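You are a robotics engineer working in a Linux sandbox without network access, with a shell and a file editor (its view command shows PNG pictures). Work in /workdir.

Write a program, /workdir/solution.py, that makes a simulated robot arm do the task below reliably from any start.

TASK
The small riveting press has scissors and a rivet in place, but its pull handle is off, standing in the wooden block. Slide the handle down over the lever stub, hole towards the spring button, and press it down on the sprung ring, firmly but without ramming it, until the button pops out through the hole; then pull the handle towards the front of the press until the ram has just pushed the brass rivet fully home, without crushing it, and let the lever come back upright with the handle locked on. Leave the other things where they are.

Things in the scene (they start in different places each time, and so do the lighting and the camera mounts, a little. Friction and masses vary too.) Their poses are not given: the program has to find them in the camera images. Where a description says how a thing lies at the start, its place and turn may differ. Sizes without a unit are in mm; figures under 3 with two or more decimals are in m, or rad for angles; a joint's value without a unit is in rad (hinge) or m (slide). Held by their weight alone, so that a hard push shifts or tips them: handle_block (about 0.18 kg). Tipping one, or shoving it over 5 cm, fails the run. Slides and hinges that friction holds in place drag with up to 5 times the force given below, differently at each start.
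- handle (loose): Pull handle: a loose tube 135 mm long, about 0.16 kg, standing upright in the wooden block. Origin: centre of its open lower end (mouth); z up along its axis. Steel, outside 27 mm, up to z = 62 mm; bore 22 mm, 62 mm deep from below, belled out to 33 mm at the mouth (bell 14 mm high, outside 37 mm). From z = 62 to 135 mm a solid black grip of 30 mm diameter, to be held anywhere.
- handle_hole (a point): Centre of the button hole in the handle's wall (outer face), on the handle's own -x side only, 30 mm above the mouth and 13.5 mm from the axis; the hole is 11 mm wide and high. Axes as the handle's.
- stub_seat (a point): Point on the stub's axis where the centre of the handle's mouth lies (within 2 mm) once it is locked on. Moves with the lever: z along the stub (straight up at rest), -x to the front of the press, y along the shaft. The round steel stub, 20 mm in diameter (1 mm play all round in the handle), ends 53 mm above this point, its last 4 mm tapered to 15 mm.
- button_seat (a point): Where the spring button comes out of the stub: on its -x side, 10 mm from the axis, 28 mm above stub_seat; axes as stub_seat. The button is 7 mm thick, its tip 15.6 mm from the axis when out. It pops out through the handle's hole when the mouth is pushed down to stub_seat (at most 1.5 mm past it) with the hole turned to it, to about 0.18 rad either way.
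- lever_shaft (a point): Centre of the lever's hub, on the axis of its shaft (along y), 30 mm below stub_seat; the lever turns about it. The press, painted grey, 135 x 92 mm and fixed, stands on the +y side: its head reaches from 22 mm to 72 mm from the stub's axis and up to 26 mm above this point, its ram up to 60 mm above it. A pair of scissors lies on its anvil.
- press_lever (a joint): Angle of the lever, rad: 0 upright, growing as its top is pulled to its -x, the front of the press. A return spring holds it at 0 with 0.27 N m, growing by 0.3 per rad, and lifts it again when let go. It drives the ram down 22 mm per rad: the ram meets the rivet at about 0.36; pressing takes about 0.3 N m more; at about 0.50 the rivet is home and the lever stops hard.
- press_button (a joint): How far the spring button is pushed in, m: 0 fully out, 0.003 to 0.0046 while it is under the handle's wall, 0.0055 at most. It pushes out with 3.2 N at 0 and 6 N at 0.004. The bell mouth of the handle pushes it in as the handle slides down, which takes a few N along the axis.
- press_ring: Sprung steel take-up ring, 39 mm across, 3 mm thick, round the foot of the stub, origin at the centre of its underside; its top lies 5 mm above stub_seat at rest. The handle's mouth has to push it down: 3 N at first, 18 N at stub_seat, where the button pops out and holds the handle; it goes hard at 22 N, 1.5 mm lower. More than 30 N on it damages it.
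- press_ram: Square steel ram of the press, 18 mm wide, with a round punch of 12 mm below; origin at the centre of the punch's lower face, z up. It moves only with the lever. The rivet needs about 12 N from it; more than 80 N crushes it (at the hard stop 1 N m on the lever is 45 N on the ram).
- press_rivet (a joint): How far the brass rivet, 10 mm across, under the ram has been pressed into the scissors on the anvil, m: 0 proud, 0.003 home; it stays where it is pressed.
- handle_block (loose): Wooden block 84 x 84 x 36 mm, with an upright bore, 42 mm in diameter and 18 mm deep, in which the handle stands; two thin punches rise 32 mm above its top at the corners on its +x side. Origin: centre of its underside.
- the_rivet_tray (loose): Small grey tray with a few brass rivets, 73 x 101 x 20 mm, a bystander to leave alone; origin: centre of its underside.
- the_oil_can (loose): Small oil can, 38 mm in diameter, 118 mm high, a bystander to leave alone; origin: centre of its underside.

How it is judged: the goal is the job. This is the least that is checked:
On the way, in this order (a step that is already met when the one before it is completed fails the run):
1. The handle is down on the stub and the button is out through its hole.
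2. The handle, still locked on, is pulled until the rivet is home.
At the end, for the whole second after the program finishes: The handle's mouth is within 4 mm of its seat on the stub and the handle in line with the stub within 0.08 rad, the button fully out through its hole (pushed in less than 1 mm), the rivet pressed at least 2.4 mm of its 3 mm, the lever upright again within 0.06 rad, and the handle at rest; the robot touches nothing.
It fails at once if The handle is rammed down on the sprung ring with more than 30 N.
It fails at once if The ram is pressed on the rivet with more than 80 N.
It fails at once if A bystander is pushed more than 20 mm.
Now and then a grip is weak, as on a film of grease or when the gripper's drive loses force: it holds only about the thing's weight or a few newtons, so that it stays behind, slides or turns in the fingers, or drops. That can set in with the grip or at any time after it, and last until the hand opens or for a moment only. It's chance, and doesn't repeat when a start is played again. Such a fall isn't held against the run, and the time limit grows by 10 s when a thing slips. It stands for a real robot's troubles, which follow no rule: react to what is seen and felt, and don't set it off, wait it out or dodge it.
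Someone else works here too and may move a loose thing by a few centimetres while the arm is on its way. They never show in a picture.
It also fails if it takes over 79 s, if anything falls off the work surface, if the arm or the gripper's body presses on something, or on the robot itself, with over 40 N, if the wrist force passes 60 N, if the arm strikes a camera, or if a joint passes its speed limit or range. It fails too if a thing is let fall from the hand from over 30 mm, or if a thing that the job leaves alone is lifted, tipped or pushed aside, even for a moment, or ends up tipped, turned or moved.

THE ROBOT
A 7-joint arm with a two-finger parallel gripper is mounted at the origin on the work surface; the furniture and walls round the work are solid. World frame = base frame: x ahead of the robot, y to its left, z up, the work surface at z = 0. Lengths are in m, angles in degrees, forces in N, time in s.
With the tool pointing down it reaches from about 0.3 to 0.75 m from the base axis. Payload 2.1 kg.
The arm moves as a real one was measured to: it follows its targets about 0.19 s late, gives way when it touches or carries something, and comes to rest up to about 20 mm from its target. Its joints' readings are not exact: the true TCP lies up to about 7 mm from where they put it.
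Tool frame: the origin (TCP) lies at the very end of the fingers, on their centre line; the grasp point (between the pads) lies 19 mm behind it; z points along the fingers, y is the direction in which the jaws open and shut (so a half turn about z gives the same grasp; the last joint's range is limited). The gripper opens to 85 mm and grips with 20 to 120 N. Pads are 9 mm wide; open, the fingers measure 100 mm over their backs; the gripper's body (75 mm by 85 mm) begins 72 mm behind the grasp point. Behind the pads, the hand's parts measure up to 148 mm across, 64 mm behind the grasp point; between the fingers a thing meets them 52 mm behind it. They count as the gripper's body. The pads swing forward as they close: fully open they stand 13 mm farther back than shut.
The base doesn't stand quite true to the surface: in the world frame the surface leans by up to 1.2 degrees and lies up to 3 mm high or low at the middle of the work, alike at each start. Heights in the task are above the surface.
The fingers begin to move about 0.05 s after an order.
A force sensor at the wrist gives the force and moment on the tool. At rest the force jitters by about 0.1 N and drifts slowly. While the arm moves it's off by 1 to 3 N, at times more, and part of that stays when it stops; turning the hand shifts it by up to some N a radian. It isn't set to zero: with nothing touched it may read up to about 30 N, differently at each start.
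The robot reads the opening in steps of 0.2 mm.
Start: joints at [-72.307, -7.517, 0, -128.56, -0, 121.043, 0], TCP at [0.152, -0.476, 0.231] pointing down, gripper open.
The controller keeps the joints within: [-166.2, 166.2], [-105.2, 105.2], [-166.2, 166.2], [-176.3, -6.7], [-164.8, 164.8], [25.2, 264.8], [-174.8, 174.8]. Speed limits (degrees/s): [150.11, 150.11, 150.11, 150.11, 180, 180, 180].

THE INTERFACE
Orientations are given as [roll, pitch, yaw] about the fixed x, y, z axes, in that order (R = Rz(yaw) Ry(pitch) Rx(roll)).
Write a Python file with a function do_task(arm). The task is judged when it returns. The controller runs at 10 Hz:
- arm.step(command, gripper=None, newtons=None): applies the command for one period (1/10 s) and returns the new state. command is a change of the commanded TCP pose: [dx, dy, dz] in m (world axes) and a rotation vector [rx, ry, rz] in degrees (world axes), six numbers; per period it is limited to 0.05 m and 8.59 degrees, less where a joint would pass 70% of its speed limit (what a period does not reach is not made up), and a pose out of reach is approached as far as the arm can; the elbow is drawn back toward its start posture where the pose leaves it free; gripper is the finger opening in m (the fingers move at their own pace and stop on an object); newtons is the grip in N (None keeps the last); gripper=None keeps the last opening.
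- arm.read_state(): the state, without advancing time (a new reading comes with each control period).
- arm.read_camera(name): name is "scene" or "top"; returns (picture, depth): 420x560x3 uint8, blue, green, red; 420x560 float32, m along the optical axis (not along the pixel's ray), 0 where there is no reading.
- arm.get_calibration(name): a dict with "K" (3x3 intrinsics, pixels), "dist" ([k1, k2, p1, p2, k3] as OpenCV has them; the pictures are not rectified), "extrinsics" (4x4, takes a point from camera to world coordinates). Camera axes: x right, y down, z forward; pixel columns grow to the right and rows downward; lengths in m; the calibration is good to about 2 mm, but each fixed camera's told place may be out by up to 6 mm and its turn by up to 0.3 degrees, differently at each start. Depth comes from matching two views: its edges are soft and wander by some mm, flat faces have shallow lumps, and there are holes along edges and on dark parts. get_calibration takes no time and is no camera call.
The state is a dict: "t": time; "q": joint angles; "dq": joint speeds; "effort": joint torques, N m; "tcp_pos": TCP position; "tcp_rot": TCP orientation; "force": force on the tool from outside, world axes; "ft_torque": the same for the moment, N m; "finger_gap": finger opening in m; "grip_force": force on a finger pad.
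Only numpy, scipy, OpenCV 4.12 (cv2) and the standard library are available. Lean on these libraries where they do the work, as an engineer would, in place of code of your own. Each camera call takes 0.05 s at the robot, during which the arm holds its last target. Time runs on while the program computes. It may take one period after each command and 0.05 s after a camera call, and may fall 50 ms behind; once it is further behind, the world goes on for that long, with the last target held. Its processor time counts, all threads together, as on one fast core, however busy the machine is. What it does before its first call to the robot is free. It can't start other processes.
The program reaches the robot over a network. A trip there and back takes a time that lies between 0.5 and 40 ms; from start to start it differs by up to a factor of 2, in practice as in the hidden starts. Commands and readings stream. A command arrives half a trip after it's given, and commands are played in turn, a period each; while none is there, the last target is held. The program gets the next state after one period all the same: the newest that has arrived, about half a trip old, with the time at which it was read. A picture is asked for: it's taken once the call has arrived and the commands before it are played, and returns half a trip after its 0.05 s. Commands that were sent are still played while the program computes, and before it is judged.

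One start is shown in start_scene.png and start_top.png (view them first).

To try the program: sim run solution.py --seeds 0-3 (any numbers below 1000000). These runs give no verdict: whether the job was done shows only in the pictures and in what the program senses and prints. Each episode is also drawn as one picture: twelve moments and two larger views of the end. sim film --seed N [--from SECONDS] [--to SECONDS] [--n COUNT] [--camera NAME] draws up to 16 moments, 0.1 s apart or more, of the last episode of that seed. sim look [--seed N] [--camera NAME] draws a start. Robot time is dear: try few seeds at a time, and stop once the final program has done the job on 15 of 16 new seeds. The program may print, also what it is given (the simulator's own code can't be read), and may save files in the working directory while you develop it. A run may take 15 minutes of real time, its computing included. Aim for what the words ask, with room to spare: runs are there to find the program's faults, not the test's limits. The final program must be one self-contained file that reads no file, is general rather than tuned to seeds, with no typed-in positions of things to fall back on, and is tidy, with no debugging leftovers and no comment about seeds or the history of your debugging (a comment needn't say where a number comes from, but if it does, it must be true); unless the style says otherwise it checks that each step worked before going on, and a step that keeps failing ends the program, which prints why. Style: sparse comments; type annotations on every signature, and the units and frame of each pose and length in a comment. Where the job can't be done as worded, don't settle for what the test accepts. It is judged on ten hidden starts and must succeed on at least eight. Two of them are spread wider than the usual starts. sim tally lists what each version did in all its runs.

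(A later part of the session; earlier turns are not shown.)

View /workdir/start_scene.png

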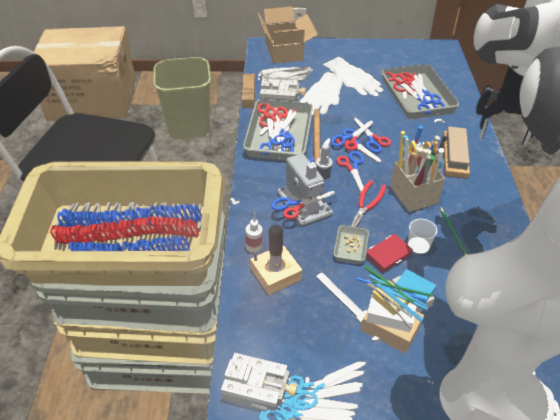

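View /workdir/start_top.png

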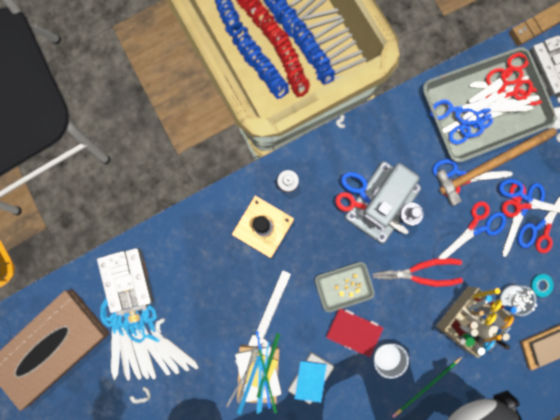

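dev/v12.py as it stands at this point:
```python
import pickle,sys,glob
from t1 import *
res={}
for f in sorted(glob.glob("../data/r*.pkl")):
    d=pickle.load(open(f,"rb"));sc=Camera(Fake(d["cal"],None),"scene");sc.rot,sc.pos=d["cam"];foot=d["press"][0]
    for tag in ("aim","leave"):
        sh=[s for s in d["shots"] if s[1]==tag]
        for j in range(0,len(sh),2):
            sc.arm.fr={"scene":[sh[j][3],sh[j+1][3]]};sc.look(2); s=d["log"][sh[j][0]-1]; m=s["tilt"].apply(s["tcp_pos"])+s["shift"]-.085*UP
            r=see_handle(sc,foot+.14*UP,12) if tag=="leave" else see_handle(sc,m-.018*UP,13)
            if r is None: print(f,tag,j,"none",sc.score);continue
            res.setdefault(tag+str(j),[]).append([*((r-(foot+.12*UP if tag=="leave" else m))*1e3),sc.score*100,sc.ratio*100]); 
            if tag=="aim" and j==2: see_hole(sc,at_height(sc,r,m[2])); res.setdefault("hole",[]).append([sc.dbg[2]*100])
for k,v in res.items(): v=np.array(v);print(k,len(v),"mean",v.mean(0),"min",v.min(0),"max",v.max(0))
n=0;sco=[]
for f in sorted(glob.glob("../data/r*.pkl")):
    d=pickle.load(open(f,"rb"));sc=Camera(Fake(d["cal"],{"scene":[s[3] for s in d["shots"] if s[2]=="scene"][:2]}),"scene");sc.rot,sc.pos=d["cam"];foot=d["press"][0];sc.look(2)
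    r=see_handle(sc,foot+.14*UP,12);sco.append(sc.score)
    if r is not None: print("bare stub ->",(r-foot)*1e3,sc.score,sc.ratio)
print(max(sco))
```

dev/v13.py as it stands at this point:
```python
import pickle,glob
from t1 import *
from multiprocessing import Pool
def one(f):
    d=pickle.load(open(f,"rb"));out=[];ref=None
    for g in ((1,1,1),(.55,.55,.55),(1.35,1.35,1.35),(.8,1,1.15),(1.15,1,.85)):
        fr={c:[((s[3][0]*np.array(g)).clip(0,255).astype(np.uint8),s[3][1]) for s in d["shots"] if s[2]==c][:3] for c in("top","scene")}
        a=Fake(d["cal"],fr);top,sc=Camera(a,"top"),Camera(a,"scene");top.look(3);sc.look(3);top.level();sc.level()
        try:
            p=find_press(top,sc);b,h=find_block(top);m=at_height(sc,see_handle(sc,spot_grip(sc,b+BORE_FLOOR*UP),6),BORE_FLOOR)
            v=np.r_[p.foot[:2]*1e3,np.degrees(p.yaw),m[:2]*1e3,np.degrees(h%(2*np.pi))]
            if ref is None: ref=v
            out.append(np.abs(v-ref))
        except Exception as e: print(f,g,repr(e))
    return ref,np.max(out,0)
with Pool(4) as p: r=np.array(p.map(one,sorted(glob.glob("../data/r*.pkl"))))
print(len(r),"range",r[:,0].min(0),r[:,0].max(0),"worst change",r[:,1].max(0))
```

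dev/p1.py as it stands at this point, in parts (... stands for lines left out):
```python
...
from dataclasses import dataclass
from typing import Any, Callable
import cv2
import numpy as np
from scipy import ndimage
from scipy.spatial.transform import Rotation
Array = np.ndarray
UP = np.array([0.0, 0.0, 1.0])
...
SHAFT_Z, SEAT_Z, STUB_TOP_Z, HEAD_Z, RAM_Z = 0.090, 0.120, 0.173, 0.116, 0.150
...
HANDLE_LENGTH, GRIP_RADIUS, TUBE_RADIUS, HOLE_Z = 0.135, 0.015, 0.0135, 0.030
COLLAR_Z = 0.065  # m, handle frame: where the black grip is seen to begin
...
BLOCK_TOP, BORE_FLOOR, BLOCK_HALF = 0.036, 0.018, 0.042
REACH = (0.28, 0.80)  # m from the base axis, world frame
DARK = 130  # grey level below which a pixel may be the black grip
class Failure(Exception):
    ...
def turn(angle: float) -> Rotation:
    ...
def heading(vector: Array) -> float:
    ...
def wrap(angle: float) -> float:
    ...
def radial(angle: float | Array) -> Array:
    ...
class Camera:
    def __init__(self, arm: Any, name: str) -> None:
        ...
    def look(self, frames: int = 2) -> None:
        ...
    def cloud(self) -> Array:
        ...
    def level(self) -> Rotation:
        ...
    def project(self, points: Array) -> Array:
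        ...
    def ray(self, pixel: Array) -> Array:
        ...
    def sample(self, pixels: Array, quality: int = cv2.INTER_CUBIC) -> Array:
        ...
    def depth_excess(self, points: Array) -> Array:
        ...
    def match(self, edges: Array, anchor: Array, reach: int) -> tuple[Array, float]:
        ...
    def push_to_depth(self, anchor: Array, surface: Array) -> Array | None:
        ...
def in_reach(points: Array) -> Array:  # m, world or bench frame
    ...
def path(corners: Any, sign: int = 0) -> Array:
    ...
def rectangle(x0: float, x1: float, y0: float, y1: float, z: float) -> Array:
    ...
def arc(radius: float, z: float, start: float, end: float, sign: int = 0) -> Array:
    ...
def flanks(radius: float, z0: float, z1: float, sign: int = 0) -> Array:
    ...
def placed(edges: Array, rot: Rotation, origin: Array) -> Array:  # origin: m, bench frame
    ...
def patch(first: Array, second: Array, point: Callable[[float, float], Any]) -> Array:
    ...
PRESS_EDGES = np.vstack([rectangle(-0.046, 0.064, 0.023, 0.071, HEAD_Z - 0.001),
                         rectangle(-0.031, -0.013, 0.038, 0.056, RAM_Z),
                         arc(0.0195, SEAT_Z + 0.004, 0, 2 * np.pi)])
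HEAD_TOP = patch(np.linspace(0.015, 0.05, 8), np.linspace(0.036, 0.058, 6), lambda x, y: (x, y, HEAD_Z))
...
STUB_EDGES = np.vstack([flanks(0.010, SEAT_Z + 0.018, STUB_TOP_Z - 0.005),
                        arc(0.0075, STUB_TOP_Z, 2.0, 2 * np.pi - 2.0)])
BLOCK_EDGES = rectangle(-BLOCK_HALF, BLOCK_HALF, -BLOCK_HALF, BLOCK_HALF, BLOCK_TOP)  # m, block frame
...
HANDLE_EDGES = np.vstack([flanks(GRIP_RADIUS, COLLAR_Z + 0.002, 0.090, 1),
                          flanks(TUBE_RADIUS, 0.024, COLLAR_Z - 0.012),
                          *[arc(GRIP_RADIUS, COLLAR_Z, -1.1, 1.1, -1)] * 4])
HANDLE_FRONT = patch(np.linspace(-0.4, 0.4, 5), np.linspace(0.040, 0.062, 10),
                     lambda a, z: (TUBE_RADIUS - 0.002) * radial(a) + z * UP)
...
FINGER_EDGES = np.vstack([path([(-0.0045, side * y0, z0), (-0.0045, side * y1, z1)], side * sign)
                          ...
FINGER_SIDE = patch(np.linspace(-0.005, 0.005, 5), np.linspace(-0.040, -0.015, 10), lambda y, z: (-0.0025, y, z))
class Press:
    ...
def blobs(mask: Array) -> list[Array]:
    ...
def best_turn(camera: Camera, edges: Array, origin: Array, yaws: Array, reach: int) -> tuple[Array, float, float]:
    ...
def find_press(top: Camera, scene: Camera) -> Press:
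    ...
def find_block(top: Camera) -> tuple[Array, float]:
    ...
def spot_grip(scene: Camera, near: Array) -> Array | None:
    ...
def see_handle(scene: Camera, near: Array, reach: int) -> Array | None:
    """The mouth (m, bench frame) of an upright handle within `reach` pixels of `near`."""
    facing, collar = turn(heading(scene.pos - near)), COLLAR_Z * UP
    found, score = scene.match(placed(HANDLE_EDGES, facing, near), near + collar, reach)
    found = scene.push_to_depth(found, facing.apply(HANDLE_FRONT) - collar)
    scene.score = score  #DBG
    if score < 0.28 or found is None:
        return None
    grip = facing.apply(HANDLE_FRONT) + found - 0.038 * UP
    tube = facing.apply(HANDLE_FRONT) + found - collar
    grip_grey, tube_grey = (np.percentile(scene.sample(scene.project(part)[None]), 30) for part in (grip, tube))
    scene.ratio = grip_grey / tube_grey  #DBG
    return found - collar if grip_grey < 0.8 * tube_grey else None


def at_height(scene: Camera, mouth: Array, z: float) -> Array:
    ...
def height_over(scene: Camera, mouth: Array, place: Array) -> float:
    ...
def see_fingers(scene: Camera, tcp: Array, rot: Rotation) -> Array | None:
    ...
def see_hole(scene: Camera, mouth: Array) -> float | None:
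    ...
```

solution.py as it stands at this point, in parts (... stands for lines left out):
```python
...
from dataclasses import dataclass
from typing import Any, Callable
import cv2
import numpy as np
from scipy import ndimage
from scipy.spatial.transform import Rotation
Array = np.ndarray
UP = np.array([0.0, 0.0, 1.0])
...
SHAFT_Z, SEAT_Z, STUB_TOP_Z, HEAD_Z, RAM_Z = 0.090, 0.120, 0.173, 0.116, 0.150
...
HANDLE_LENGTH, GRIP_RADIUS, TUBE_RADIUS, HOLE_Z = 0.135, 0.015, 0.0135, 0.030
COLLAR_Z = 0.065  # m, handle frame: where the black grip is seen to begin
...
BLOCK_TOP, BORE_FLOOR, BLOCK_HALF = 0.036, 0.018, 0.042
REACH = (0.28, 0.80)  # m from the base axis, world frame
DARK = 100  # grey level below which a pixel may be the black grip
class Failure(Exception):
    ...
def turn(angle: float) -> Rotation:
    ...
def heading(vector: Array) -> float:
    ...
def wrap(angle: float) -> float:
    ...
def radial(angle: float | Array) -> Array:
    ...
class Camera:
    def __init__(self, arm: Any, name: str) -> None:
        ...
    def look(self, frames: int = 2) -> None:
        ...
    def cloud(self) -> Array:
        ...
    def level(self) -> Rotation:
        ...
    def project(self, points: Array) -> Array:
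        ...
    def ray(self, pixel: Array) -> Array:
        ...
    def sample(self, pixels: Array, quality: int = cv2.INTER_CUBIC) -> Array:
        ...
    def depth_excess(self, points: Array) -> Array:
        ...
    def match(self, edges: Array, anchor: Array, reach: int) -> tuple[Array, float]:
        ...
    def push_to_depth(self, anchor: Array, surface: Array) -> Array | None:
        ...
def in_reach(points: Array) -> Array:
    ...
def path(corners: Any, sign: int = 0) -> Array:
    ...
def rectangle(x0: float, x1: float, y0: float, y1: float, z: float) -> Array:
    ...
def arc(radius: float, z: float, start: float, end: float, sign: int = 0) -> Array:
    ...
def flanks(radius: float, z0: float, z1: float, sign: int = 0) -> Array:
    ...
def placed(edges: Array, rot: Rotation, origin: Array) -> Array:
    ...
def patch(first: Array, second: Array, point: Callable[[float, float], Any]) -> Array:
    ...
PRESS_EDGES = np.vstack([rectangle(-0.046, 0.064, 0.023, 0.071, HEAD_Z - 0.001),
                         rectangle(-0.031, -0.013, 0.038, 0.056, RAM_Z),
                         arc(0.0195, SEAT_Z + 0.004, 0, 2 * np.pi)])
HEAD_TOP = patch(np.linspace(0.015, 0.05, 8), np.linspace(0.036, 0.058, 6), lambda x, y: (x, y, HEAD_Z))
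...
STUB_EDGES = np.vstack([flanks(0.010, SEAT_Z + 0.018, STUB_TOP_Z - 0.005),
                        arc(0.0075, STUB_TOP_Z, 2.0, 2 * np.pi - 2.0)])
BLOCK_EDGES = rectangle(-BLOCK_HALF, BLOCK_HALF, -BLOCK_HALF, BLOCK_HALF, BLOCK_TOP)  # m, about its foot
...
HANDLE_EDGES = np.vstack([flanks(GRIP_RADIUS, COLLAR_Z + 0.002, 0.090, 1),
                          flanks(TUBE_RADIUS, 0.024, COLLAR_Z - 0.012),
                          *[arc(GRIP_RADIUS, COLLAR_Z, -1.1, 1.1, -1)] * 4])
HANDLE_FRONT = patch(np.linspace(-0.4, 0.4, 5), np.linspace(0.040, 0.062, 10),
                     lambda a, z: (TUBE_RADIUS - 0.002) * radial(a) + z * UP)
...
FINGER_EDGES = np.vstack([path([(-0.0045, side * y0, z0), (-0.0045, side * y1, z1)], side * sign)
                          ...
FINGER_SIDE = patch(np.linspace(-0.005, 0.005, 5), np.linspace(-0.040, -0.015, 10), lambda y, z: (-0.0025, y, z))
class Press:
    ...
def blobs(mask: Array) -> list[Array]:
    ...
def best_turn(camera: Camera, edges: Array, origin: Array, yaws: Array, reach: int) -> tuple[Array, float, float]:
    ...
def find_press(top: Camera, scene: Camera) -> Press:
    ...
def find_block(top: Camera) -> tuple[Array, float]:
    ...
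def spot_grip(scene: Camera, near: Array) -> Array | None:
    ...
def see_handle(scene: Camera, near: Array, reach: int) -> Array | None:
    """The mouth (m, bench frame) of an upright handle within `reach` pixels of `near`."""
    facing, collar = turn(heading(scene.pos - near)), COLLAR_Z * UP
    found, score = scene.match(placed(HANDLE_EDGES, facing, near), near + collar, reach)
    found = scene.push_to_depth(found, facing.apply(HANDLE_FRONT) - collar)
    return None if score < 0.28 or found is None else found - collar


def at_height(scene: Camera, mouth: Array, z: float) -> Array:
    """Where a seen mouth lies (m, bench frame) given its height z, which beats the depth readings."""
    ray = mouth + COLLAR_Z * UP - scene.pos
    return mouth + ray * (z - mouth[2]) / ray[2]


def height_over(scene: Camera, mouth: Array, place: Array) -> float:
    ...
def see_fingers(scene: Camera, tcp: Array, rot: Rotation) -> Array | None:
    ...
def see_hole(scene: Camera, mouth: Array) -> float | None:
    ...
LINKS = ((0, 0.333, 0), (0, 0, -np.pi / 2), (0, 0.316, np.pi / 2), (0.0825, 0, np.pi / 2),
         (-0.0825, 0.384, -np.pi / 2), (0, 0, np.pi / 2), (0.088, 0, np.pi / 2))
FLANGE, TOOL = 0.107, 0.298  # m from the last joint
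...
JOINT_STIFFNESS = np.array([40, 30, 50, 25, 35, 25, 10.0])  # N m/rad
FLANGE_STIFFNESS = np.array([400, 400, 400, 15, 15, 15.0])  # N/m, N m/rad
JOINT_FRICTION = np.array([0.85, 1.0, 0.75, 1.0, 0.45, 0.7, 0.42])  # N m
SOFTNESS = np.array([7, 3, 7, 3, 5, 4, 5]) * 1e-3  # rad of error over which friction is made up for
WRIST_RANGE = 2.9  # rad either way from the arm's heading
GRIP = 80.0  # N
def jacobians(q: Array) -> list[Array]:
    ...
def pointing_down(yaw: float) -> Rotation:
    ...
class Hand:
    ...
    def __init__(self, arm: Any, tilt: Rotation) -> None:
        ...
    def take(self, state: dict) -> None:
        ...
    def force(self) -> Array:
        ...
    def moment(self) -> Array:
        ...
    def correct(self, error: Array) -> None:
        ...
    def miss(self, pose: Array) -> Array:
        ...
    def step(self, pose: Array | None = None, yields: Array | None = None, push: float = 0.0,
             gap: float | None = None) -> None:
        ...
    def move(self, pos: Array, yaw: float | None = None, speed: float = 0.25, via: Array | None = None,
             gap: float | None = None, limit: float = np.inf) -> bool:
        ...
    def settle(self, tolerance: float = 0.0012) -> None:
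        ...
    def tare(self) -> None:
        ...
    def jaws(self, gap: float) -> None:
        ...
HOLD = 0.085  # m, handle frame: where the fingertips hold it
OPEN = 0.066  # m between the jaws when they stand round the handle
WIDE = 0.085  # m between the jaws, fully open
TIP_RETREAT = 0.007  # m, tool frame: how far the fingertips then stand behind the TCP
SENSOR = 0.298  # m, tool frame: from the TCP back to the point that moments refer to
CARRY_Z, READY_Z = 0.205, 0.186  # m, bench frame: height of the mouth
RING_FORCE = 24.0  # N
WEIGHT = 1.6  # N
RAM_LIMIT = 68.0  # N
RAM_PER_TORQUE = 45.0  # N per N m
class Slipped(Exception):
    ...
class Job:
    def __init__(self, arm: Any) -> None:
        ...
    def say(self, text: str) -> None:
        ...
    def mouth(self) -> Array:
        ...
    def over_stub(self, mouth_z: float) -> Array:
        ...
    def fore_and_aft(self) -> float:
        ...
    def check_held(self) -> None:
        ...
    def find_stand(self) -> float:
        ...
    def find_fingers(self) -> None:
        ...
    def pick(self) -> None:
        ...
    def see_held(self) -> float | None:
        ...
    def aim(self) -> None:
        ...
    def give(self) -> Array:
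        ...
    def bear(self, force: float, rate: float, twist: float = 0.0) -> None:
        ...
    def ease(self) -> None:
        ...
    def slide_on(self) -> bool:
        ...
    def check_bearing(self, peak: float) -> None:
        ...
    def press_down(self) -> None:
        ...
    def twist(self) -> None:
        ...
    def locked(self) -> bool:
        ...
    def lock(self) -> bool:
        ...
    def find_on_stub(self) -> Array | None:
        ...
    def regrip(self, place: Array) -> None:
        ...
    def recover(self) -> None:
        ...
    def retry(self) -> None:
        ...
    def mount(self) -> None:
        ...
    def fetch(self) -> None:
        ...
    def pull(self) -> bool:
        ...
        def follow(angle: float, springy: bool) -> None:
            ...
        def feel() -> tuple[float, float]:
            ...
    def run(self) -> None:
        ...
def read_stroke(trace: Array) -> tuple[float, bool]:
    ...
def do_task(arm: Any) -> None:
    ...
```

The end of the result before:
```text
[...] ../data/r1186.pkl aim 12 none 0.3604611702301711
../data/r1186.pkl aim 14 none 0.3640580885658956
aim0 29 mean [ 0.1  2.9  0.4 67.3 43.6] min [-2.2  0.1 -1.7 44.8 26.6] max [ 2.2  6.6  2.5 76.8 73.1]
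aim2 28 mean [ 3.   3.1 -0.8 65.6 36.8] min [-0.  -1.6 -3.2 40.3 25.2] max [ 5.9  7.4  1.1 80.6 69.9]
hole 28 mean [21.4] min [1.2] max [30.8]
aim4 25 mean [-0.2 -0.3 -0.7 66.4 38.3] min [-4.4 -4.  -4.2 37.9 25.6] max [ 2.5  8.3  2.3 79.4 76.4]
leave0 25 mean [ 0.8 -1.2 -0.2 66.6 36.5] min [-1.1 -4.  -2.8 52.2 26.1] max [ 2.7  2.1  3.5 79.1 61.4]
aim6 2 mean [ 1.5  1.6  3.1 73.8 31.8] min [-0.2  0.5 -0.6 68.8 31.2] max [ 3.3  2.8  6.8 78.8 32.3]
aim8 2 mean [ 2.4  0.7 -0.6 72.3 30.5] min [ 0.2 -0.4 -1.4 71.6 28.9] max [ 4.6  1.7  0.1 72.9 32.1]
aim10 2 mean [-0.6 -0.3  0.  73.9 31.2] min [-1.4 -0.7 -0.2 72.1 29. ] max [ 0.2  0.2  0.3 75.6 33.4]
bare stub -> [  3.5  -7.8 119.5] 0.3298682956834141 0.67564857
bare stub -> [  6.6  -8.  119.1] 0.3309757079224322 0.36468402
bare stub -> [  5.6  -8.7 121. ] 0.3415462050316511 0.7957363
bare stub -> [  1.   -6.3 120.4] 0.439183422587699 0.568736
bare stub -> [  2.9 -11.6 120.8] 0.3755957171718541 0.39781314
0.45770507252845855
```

```bash
cd /workdir/dev; python3 - <<'E'
s=open("p1.py").read()
a=s.index("    grip = facing.apply");b=s.index("def at_height")
s=s[:a]+'''    mouth = found - collar
    no_grip = scene.depth_excess(mouth + facing.apply(HANDLE_FRONT) + 0.04 * UP) > 0.025
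    scene.ratio = no_grip.sum() / len(HANDLE_FRONT)  #DBG
    return None if no_grip.sum() > 0.4 * len(HANDLE_FRONT) else mouth


'''+s[b:]
open("p1.py","w").write(s)
E
OMP_NUM_THREADS=1 python3 v12.py | grep -v 1186; OMP_NUM_THREADS=1 python3 v13.py
cat p1.py p2.py p3.py | grep -v "#DBG" > ../solution.py; cd ..; python3 -m pyflakes solution.py 2>&1 | head; awk 'length>120' solution.py; sed -n '1,/^# -* the job/p' solution.py
```

```text
aim0 29 mean [ 0.1  2.9  0.4 67.3  0. ] min [-2.2  0.1 -1.7 44.8  0. ] max [ 2.2  6.6  2.5 76.8  0. ]
aim2 28 mean [ 3.   3.1 -0.8 65.6  0. ] min [-0.  -1.6 -3.2 40.3  0. ] max [ 5.9  7.4  1.1 80.6  0. ]
hole 28 mean [21.4] min [1.2] max [30.8]
aim4 25 mean [-0.2 -0.3 -0.7 66.4  0. ] min [-4.4 -4.  -4.2 37.9  0. ] max [ 2.5  8.3  2.3 79.4  0. ]
leave0 25 mean [ 0.8 -1.2 -0.2 66.6  0. ] min [-1.1 -4.  -2.8 52.2  0. ] max [ 2.7  2.1  3.5 79.1  0. ]
aim6 2 mean [ 1.5  1.6  3.1 73.8  0. ] min [-0.2  0.5 -0.6 68.8  0. ] max [ 3.3  2.8  6.8 78.8  0. ]
aim8 2 mean [ 2.4  0.7 -0.6 72.3  0. ] min [ 0.2 -0.4 -1.4 71.6  0. ] max [ 4.6  1.7  0.1 72.9  0. ]
aim10 2 mean [-0.6 -0.3  0.  73.9  0. ] min [-1.4 -0.7 -0.2 72.1  0. ] max [ 0.2  0.2  0.3 75.6  0. ]
0.45770507252845855
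30 range [ 447.7 -329.9  -49.4  429.2 -146.3  150. ] [ 628.9 -201.6  -23.6  547.5   80.7  208. ] worst change [1.7 2.2 3.  0.5 0.4 0. ]
"""Lock the pull handle onto the press's lever stub, press the rivet home and let go.

Lengths are in m, angles in rad, forces in N. Frames:
  world  the robot's base frame, as the interface gives it
  bench  the world levelled so that the work surface is z = 0, as the scene camera sees it
  press  origin on the surface below the stub, z up, -x to the press's front, y along the shaft
  block  origin at the centre of its underside (its foot), z up
  handle origin at the centre of the mouth, z along the axis
  tool   origin at the TCP, z along the fingers, y along the jaws' travel
"""
from dataclasses import dataclass
from typing import Any, Callable

import cv2
import numpy as np
from scipy import ndimage
from scipy.spatial.transform import Rotation

Array = np.ndarray
UP = np.array([0.0, 0.0, 1.0])

# Press: m, press frame.
SHAFT_Z, SEAT_Z, STUB_TOP_Z, HEAD_Z, RAM_Z = 0.090, 0.120, 0.173, 0.116, 0.150
# Handle: m, handle frame.
HANDLE_LENGTH, GRIP_RADIUS, TUBE_RADIUS, HOLE_Z = 0.135, 0.015, 0.0135, 0.030
COLLAR_Z = 0.065  # m, handle frame: where the black grip is seen to begin
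# Block: m, block frame.
BLOCK_TOP, BORE_FLOOR, BLOCK_HALF = 0.036, 0.018, 0.042
REACH = (0.28, 0.80)  # m from the base axis, world frame
DARK = 130  # grey level below which a pixel may be the black grip


class Failure(Exception):
    """A step of the job has failed for good."""


def turn(angle: float) -> Rotation:
    return Rotation.from_rotvec(angle * UP)


def heading(vector: Array) -> float:
    return float(np.arctan2(vector[1], vector[0]))


def wrap(angle: float) -> float:
    return (angle + np.pi) % (2 * np.pi) - np.pi


def radial(angle: float | Array) -> Array:
    return np.stack([np.cos(angle), np.sin(angle), np.zeros_like(angle)], -1)


# ---------------------------------------------------------------- cameras

class Camera:
    def __init__(self, arm: Any, name: str) -> None:
        self.arm, self.name = arm, name
        calibration = arm.get_calibration(name)
        self.K, self.dist = np.asarray(calibration["K"]), np.asarray(calibration["dist"])
        pose = np.asarray(calibration["extrinsics"])
        self.rot, self.pos = pose[:3, :3], pose[:3, 3]  # m; world frame, bench frame after level()
        pixels = np.mgrid[:420, :560][::-1].reshape(2, -1).T.astype(np.float32)
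        flat = cv2.undistortPoints(pixels[:, None], self.K, self.dist).reshape(420, 560, 2)
        self.rays = np.dstack([flat, np.ones((420, 560), np.float32)])

    def look(self, frames: int = 2) -> None:
        shots = [self.arm.read_camera(self.name) for _ in range(frames)]
        self.colour = sum(picture.astype(np.float32) for picture, _ in shots) / frames
        count = sum((depth > 0).astype(np.float32) for _, depth in shots)
        self.depth = sum(depth for _, depth in shots) / np.where(count > 0, count, np.nan)

    def cloud(self) -> Array:
        """One point per pixel (m, bench frame), NaN where there is no depth."""
        return (self.rays * self.depth[..., None]) @ self.rot.T + self.pos

    def level(self) -> Rotation:
        """Fit the work surface, move the camera's pose into the bench frame, return the turn."""
        points = self.cloud()[::3, ::3].reshape(-1, 3)
        points = points[(np.abs(points[:, 2]) < 0.03) & in_reach(points)]
        terms, plane = np.c_[points[:, :2], np.ones(len(points))], np.zeros(3)
        for band in (0.02, 0.012, 0.007, 0.004, 0.004, 0.004):
            near = np.abs(points[:, 2] - terms @ plane) < band
            plane = np.linalg.lstsq(terms[near], points[near, 2], rcond=None)[0]
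        tilt = Rotation.from_rotvec([-plane[1], plane[0], 0.0])
        self.rot, self.pos = tilt.as_matrix() @ self.rot, tilt.apply(self.pos - plane[2] * UP)
        return tilt

    def project(self, points: Array) -> Array:
        """Pixels of points (m, bench frame)."""
        local = (points - self.pos) @ self.rot
        return cv2.projectPoints(local.reshape(-1, 3), np.zeros(3), np.zeros(3), self.K,
                                 self.dist)[0].reshape(*points.shape[:-1], 2)

    def ray(self, pixel: Array) -> Array:
        """Direction through a pixel (bench frame), one unit long along the optical axis."""
        flat = cv2.undistortPoints(pixel.reshape(1, 1, 2), self.K, self.dist).ravel()
        return self.rot @ np.r_[flat, 1.0]

    def sample(self, pixels: Array, quality: int = cv2.INTER_CUBIC) -> Array:
        return cv2.remap(self.colour, pixels.astype(np.float32), None, quality,
                         borderMode=cv2.BORDER_REPLICATE)

    def depth_excess(self, points: Array) -> Array:
        """How far (m) the depth readings lie behind points (m, bench frame), where there are any."""
        pixels = self.project(points)
        read = ndimage.map_coordinates(self.depth, pixels.T[::-1], order=1, cval=np.nan)
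        excess = read - (points - self.pos) @ self.rot[:, 2]
        return excess[np.isfinite(excess)]

    def match(self, edges: Array, anchor: Array, reach: int) -> tuple[Array, float]:
        """Slide an outline over the picture by up to `reach` pixels.

        Returns where `anchor` (m, bench frame) then lies, at its old height, and the mean contrast.
        """
        pixels = self.project(edges[:, :3])
        along = self.project(edges[:, :3] + 1e-3 * edges[:, 3:6]) - pixels
        left = 0.8 * along[:, ::-1] * [1, -1] / np.linalg.norm(along, axis=1, keepdims=True)
        shift = np.zeros(2)
        for span, step, quality in ((reach, 1.0, cv2.INTER_LINEAR), (5, 0.15, cv2.INTER_CUBIC)):
            shifts = shift + step * np.mgrid[-span:span + 1, -span:span + 1].reshape(2, -1).T
            at = shifts[:, None] + pixels
            one, other = self.sample(at + left, quality), self.sample(at - left, quality)
            change = (one - other) / (one + other + 60)
            contrast = np.where(edges[:, 6], change.mean(-1) * edges[:, 6], np.abs(change).mean(-1))
            scores = np.tanh(4 * contrast).mean(1)
            shift = shifts[np.argmax(scores)]
        ray = self.ray(self.project(anchor) + shift)
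        return self.pos + ray * (anchor[2] - self.pos[2]) / ray[2], float(scores.max())

    def push_to_depth(self, anchor: Array, surface: Array) -> Array | None:
        """Slide `anchor` along its ray until `surface`, given relative to it, meets the depth
        readings (m, bench frame). None if too few readings are near."""
        excess = self.depth_excess(anchor + surface)
        excess = excess[np.abs(excess) < 0.06]
        if len(excess) < 0.4 * len(surface):
            return None
        return anchor + self.ray(self.project(anchor)) * np.median(excess)


def in_reach(points: Array) -> Array:  # m, world or bench frame
    distance = np.hypot(points[..., 0], points[..., 1])
    return (distance > REACH[0]) & (distance < REACH[1])


# ---------------------------------------------------------------- outlines
# An outline has a row per edge sample: point (m, the thing's own frame until placed), direction,
# and a sign: +1 where the picture is brighter on its left, -1 where darker, 0 where either may be.

def path(corners: Any, sign: int = 0) -> Array:
    corners = np.asarray(corners, float)
    rows = []
    for start, end in zip(corners, corners[1:]):
        length = np.linalg.norm(end - start)
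        count = max(1, round(length / 0.003))
        rows += [np.r_[start + (end - start) * (i + 0.5) / count, (end - start) / length, sign]
                 for i in range(count)]
    return np.array(rows)


def rectangle(x0: float, x1: float, y0: float, y1: float, z: float) -> Array:
    return path([(x0, y0, z), (x1, y0, z), (x1, y1, z), (x0, y1, z), (x0, y0, z)])


def arc(radius: float, z: float, start: float, end: float, sign: int = 0) -> Array:
    angles = np.linspace(start, end, round(abs(end - start) * radius / 0.0025) + 1)
    return path(radius * radial(angles) + z * UP, sign)


def flanks(radius: float, z0: float, z1: float, sign: int = 0) -> Array:
    """Both sides of an upright cylinder seen from +x; sign +1 if it is darker than what is behind."""
    return np.vstack([path([(0, -radius, z0), (0, -radius, z1)], sign),
                      path([(0, radius, z1), (0, radius, z0)], sign)])


def placed(edges: Array, rot: Rotation, origin: Array) -> Array:  # origin: m, bench frame
    return np.c_[rot.apply(edges[:, :3]) + origin, rot.apply(edges[:, 3:6]), edges[:, 6]]


def patch(first: Array, second: Array, point: Callable[[float, float], Any]) -> Array:
    return np.array([point(a, b) for a in first for b in second], float)


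# m, press frame: the head's top, the ram's top and the ring.
PRESS_EDGES = np.vstack([rectangle(-0.046, 0.064, 0.023, 0.071, HEAD_Z - 0.001),
                         rectangle(-0.031, -0.013, 0.038, 0.056, RAM_Z),
                         arc(0.0195, SEAT_Z + 0.004, 0, 2 * np.pi)])
HEAD_TOP = patch(np.linspace(0.015, 0.05, 8), np.linspace(0.036, 0.058, 6), lambda x, y: (x, y, HEAD_Z))
# m, press frame turned so that +x faces the camera.
STUB_EDGES = np.vstack([flanks(0.010, SEAT_Z + 0.018, STUB_TOP_Z - 0.005),
                        arc(0.0075, STUB_TOP_Z, 2.0, 2 * np.pi - 2.0)])
BLOCK_EDGES = rectangle(-BLOCK_HALF, BLOCK_HALF, -BLOCK_HALF, BLOCK_HALF, BLOCK_TOP)  # m, block frame
# m, handle frame turned so that +x faces the camera.
HANDLE_EDGES = np.vstack([flanks(GRIP_RADIUS, COLLAR_Z + 0.002, 0.090, 1),
                          flanks(TUBE_RADIUS, 0.024, COLLAR_Z - 0.012),
                          *[arc(GRIP_RADIUS, COLLAR_Z, -1.1, 1.1, -1)] * 4])
HANDLE_FRONT = patch(np.linspace(-0.4, 0.4, 5), np.linspace(0.040, 0.062, 10),
                     lambda a, z: (TUBE_RADIUS - 0.002) * radial(a) + z * UP)
# m, tool frame: the shut fingers seen from -x, with grey pads, a dark slit and black backs.
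FINGER_EDGES = np.vstack([path([(-0.0045, side * y0, z0), (-0.0045, side * y1, z1)], side * sign)
                          for side in (1, -1) for y0, z0, y1, z1, sign in (
                              (0.0015, -0.002, 0.0015, -0.046, -1),
                              (0.0080, -0.025, 0.0080, -0.046, 1),
                              (0.0080, -0.002, 0.0080, -0.020, 0),
                              (0.0135, -0.025, 0.0135, -0.050, -1),
                              *[(0.0015, 0.0, 0.0080, 0.0, 0)] * 3,
                              *[(0.0085, -0.023, 0.0135, -0.023, -1)] * 2)])
FINGER_SIDE = patch(np.linspace(-0.005, 0.005, 5), np.linspace(-0.040, -0.015, 10), lambda y, z: (-0.0025, y, z))


# ---------------------------------------------------------------- finding things

@dataclass
class Press:
    foot: Array  # m, bench frame: origin of the press frame
    yaw: float  # rad, bench frame: heading of the press's +x


def blobs(mask: Array) -> list[Array]:
    closed = cv2.morphologyEx(mask.astype(np.uint8), cv2.MORPH_CLOSE, np.ones((3, 3), np.uint8))
    count, labels, stats, _ = cv2.connectedComponentsWithStats(closed)
    return [(labels == i) & mask for i in range(1, count) if stats[i, cv2.CC_STAT_AREA] >= 25]


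def best_turn(camera: Camera, edges: Array, origin: Array, yaws: Array, reach: int) -> tuple[Array, float, float]:
    """Origin (m, bench frame), yaw and contrast of the best fit of an outline over some yaws."""
    height = edges[:, 2].mean() * UP
    fits = [(*camera.match(placed(edges, turn(yaw), origin), origin + height, reach), yaw) for yaw in yaws]
    anchor, score, yaw = max(fits, key=lambda fit: fit[1])
    return anchor - height, float(yaw), score


def find_press(top: Camera, scene: Camera) -> Press:
    points = top.cloud()
    height = points[..., 2]
    grey = np.ptp(top.colour, axis=-1) < 0.38 * top.colour.max(-1)
    found = []
    for blob in blobs((height > HEAD_Z - 0.012) & (height < STUB_TOP_Z + 0.012) & grey & in_reach(points)):
        body = points[blob]
        tip = body[body[:, 2] > STUB_TOP_Z - 0.012]
        if len(body) < 600 or len(tip) < 8:
            continue
        foot = np.median(tip, axis=0) * [1, 1, 0]
        head = body[np.linalg.norm(body[:, :2] - foot[:2], axis=1) > 0.027, :2]
        yaw = heading(np.linalg.eigh(np.cov(head.T))[1][:, 1])
        if (head.mean(0) - foot[:2]) @ radial(yaw + np.pi / 2)[:2] < 0:
            yaw += np.pi
        foot, yaw, score = best_turn(top, PRESS_EDGES, foot, yaw + np.radians(np.arange(-6, 6.1, 1.5)), 4)
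        flat = np.abs(top.depth_excess(turn(yaw).apply(HEAD_TOP) + foot)) < 0.008
        if flat.sum() > 0.7 * len(HEAD_TOP):
            found.append((score, foot, yaw))
    if not found:
        raise Failure("the press is not in sight")
    _, foot, yaw = max(found, key=lambda fit: fit[0])
    stub = placed(STUB_EDGES, turn(heading(scene.pos - foot) - yaw), np.zeros(3))
    foot, _, score = best_turn(scene, np.vstack([PRESS_EDGES, stub, stub]), foot, np.array([yaw]), 14)
    return Press(foot, wrap(yaw))


def find_block(top: Camera) -> tuple[Array, float]:
    """The block's foot (m, bench frame) and the heading of its side without punches."""
    points = top.cloud()
    height = points[..., 2]
    rim = patch(np.linspace(0, 2 * np.pi, 24), np.array([0.030, 0.035]), lambda a, r: r * radial(a) + BLOCK_TOP * UP)
    grips = (np.abs(height - BORE_FLOOR - HANDLE_LENGTH) < 0.015) & (top.colour.max(-1) < DARK)
    feet = [np.median(points[blob], axis=0) * [1, 1, 0] for blob in blobs(grips & in_reach(points))]
    flat = [np.sum(np.abs(top.depth_excess(foot + rim)) < 0.008) / len(rim) for foot in feet]
    if max(flat, default=0) < 0.4:
        raise Failure("the handle is not in sight in its block")
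    foot, yaw, _ = best_turn(top, BLOCK_EDGES, feet[np.argmax(flat)], np.radians(np.arange(0, 90, 4)), 4)
    spot = patch(np.linspace(0.026, 0.036, 6), np.linspace(0.026, 0.036, 6), lambda x, y: (x, y, BLOCK_TOP + 0.008))
    corners = np.array([turn(yaw + k * np.pi / 2).apply(spot) + foot for k in range(4)])
    darkest = top.sample(top.project(corners))[..., 2].min(1)
    return foot, wrap(yaw + np.argmin(darkest + np.roll(darkest, 1)) * np.pi / 2 + np.pi)


def spot_grip(scene: Camera, near: Array) -> Array | None:
    """Rough place of the mouth of an upright handle within 8 cm of `near` (m, bench frame)."""
    grey = scene.colour.max(-1)
    dark = grey < DARK
    points = (scene.rays[dark] * scene.depth[dark, None]) @ scene.rot.T + scene.pos - near
    keep = (np.abs(points[:, 2] - 0.095) < 0.025) & (np.hypot(points[:, 0], points[:, 1]) < 0.08)
    if keep.sum() < 40:
        return None
    points, blackness = points[keep, :2], (grey[dark][keep] + 10) ** -2
    neighbours = np.linalg.norm(points[::5, None] - points, axis=-1) < 0.015
    front = np.median(points[neighbours[np.argmax(neighbours @ blackness)]], axis=0)
    return near + np.r_[front, 0.0] - 0.7 * GRIP_RADIUS * radial(heading(scene.pos - near))


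def see_handle(scene: Camera, near: Array, reach: int) -> Array | None:
    """The mouth (m, bench frame) of an upright handle within `reach` pixels of `near`."""
    facing, collar = turn(heading(scene.pos - near)), COLLAR_Z * UP
    found, score = scene.match(placed(HANDLE_EDGES, facing, near), near + collar, reach)
    found = scene.push_to_depth(found, facing.apply(HANDLE_FRONT) - collar)
    if score < 0.28 or found is None:
        return None
    mouth = found - collar
    no_grip = scene.depth_excess(mouth + facing.apply(HANDLE_FRONT) + 0.04 * UP) > 0.025
    return None if no_grip.sum() > 0.4 * len(HANDLE_FRONT) else mouth


def at_height(scene: Camera, mouth: Array, z: float) -> Array:
    """Where a seen mouth lies (m, bench frame) given its height z, which beats the depth readings."""
    ray = mouth + COLLAR_Z * UP - scene.pos
    return mouth + ray * (z - mouth[2]) / ray[2]


def height_over(scene: Camera, mouth: Array, place: Array) -> float:
    """Height (m, bench frame) of a seen mouth that is known to lie over `place`."""
    ray = mouth + COLLAR_Z * UP - scene.pos
    return mouth[2] + ray[2] * ((place - mouth)[:2] @ ray[:2]) / (ray[:2] @ ray[:2])


def see_fingers(scene: Camera, tcp: Array, rot: Rotation) -> Array | None:
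    """The tip of the shut fingers (m, bench frame), believed to be at `tcp`."""
    tip, score = scene.match(placed(FINGER_EDGES, rot, tcp), tcp, 14)
    return scene.push_to_depth(tip, rot.apply(FINGER_SIDE)) if score > 0.2 else None


def see_hole(scene: Camera, mouth: Array) -> float | None:
    """Heading (rad, bench frame) of the hole of an upright handle, if it faces the camera."""
    view = heading(scene.pos - mouth)
    angles, heights = np.radians(np.arange(-66, 67, 2)), np.arange(0.018, 0.0485, 0.0005)
    wall = (TUBE_RADIUS - 0.0007) * radial(view + angles) + heights[:, None, None] * UP + mouth
    strip = scene.sample(scene.project(wall))
    plain = np.median(strip[np.abs(heights - HOLE_Z) > 0.007], axis=0)
    odd = np.linalg.norm(strip - plain, axis=-1) / np.linalg.norm(plain, axis=-1)
    spot = ndimage.gaussian_filter(odd, 4) - ndimage.gaussian_filter(odd, (16, 4))
    spot[np.abs(heights - HOLE_Z) > 0.006] = 0
    peak = np.unravel_index(np.argmax(spot), spot.shape)
    if spot[peak] < 0.035:
        return None
    labels = ndimage.label(spot > 0.4 * spot[peak])[0]
    weight = (spot * (labels == labels[peak])).sum(0)
    return view + float(angles @ weight / weight.sum())


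# ---------------------------------------------------------------- the arm

# Link offset (m), link length (m) and twist (rad) of each joint, in Craig's convention.
LINKS = ((0, 0.333, 0), (0, 0, -np.pi / 2), (0, 0.316, np.pi / 2), (0.0825, 0, np.pi / 2),
         (-0.0825, 0.384, -np.pi / 2), (0, 0, np.pi / 2), (0.088, 0, np.pi / 2))
FLANGE, TOOL = 0.107, 0.298  # m along the tool's z from the last joint
# A model of how the arm gives way, checked against logged moves.
JOINT_STIFFNESS = np.array([40, 30, 50, 25, 35, 25, 10.0])  # N m/rad
FLANGE_STIFFNESS = np.array([400, 400, 400, 15, 15, 15.0])  # N/m, N m/rad
JOINT_FRICTION = np.array([0.85, 1.0, 0.75, 1.0, 0.45, 0.7, 0.42])  # N m
SOFTNESS = np.array([7, 3, 7, 3, 5, 4, 5]) * 1e-3  # rad of error over which friction is made up for
WRIST_RANGE = 2.9  # rad either way from the arm's heading
GRIP = 80.0  # N


def jacobians(q: Array) -> list[Array]:
    """Jacobians (world frame) of the flange and the TCP at joint angles q (rad)."""
    frame, axes, origins = np.eye(4), [], []
    for (a, d, twist), c, s in zip(LINKS, np.cos(q), np.sin(q)):
        ct, st = np.cos(twist), np.sin(twist)
        frame = frame @ [[c, -s, 0, a], [s * ct, c * ct, -st, -d * st], [s * st, c * st, ct, d * ct], [0, 0, 0, 1]]
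        axes.append(frame[:3, 2])
        origins.append(frame[:3, 3])
    return [np.vstack([np.cross(axes, origins[-1] + length * axes[-1] - np.array(origins)).T, np.transpose(axes)])
            for length in (FLANGE, TOOL)]


def pointing_down(yaw: float) -> Rotation:
    return turn(yaw) * Rotation.from_rotvec([np.pi, 0, 0])


class Hand:
    """Servo that keeps the tool pointing down and on its goal despite joint friction and sag.

    A pose is [x, y, z, yaw] of the TCP: m and rad, bench frame.
    """

    def __init__(self, arm: Any, tilt: Rotation) -> None:
        self.arm, self.tilt = arm, tilt
        self.shift = np.zeros(3)  # m, bench frame: seen minus reported TCP
        self.take(arm.read_state())
        self.goal = np.r_[self.pos, heading(self.rot.apply([1, 0, 0]))]
        self.past = [self.goal] * 3
        self.trim, self.lead, self.zero = np.zeros(7), np.zeros(6), np.zeros(6)

    def take(self, state: dict) -> None:
        self.state, self.gap = state, state["finger_gap"]
        self.pos = self.tilt.apply(state["tcp_pos"]) + self.shift  # m, bench frame
        self.rot = self.tilt * Rotation.from_euler("xyz", state["tcp_rot"], degrees=True)
        self.raw = np.r_[self.tilt.apply(state["force"]), self.tilt.apply(state["ft_torque"])]

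    @property
    def force(self) -> Array:
        return (self.raw - self.zero)[:3]

    @property
    def moment(self) -> Array:
        return (self.raw - self.zero)[3:]

    def correct(self, error: Array) -> None:
        """The TCP was seen `error` (m, bench frame) away from where it was believed to be."""
        self.shift, self.pos, self.goal = self.shift + error, self.pos + error, self.goal + np.r_[error, 0]
        self.past = [pose + np.r_[error, 0] for pose in self.past]

    def miss(self, pose: Array) -> Array:
        """The shift (m) and turn (rad) from the TCP to a pose, bench axes."""
        return np.r_[pose[:3] - self.pos, (pointing_down(pose[3]) * self.rot.inv()).as_rotvec()]

    def step(self, pose: Array | None = None, yields: Array | None = None, push: float = 0.0,
             gap: float | None = None) -> None:
        """One period towards a pose. Along the unit vector `yields` (bench frame) the arm is left
        springy and pushes with `push` (N) on top."""
        pose = self.goal if pose is None else pose
        yields = np.zeros(6) if yields is None else np.r_[yields, 0, 0, 0]
        to_world = np.kron(np.eye(2), self.tilt.inv().as_matrix())
        flange, tcp = jacobians(np.radians(self.state["q"]))
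        stiffness = flange.T * FLANGE_STIFFNESS @ flange + np.diag(JOINT_STIFFNESS)
        to_joints = np.linalg.pinv(tcp) @ to_world
        advance = np.insert(pose - self.goal, 3, [0, 0])
        miss = self.miss(0.7 * self.past[0] + 0.3 * self.past[1])  # the arm runs that late
        late = to_joints @ (miss - yields * (yields @ miss))
        calm = 1 / (1 + np.max(np.abs(advance) / np.repeat([0.004, 0.02], 3)) ** 2)
        self.trim += calm * np.clip(0.16 * stiffness @ late, -0.15 * JOINT_FRICTION, 0.15 * JOINT_FRICTION)
        friction = 0.75 * JOINT_FRICTION * np.tanh(late / SOFTNESS + to_joints @ advance / 0.001)
        lead = tcp @ np.linalg.solve(stiffness, self.trim + friction + tcp.T @ to_world @ yields * push)
        command = to_world @ advance + lead - self.lead
        self.lead, self.goal, self.past = lead, pose, self.past[1:] + [pose]
        self.take(self.arm.step(np.r_[command[:3], np.degrees(command[3:])], gap, GRIP))

    def move(self, pos: Array, yaw: float | None = None, speed: float = 0.25, via: Array | None = None,
             gap: float | None = None, limit: float = np.inf) -> bool:
        """Glide to `pos`, on a curve drawn towards `via` (m, bench frame); False if a vertical
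        force over `limit` (N) stopped it."""
        start = self.goal
        if yaw is not None:
            yaw = heading(pos) + np.clip(wrap(yaw - heading(pos)), -WRIST_RANGE, WRIST_RANGE)
        end = np.r_[pos, start[3] if yaw is None else yaw]
        middle = (start + end) / 2 if via is None else np.r_[via, (start[3] + end[3]) / 2]
        length = 2 * max(np.linalg.norm((middle - start)[:3]), np.linalg.norm((end - middle)[:3]))
        steps = int(np.ceil(max(15 * length / speed, 35 * np.sqrt(length), 12.5 * abs(end[3] - start[3]), 1)))
        for i in range(1, steps + 1):
            s = (3 - 2 * i / steps) * (i / steps) ** 2
            self.step((1 - s) ** 2 * start + 2 * s * (1 - s) * middle + s * s * end, gap=gap)
            if abs(self.force[2]) > limit:
                self.step(np.r_[self.pos, self.goal[3]])
                return False
        return True

    def settle(self, tolerance: float = 0.0012) -> None:  # m
        for _ in range(14):
            before = self.pos
            self.step()
            miss = self.miss(self.goal)
            if (np.linalg.norm(miss[:3] * [1, 1, 0.5]) < tolerance and np.linalg.norm(miss[3:]) < 6 * tolerance
                    and np.linalg.norm(self.pos - before) < 0.0005):
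                return

    def tare(self) -> None:
        readings = []
        for _ in range(3):
            self.step()
            readings.append(self.raw)
        self.zero = np.mean(readings, axis=0)

    def jaws(self, gap: float) -> None:  # m
        for i in range(15):
            before = self.gap
            self.step(gap=gap)
            if i >= 2 and abs(self.gap - before) < 0.0005:
                return


# ---------------------------------------------------------------- the job
```

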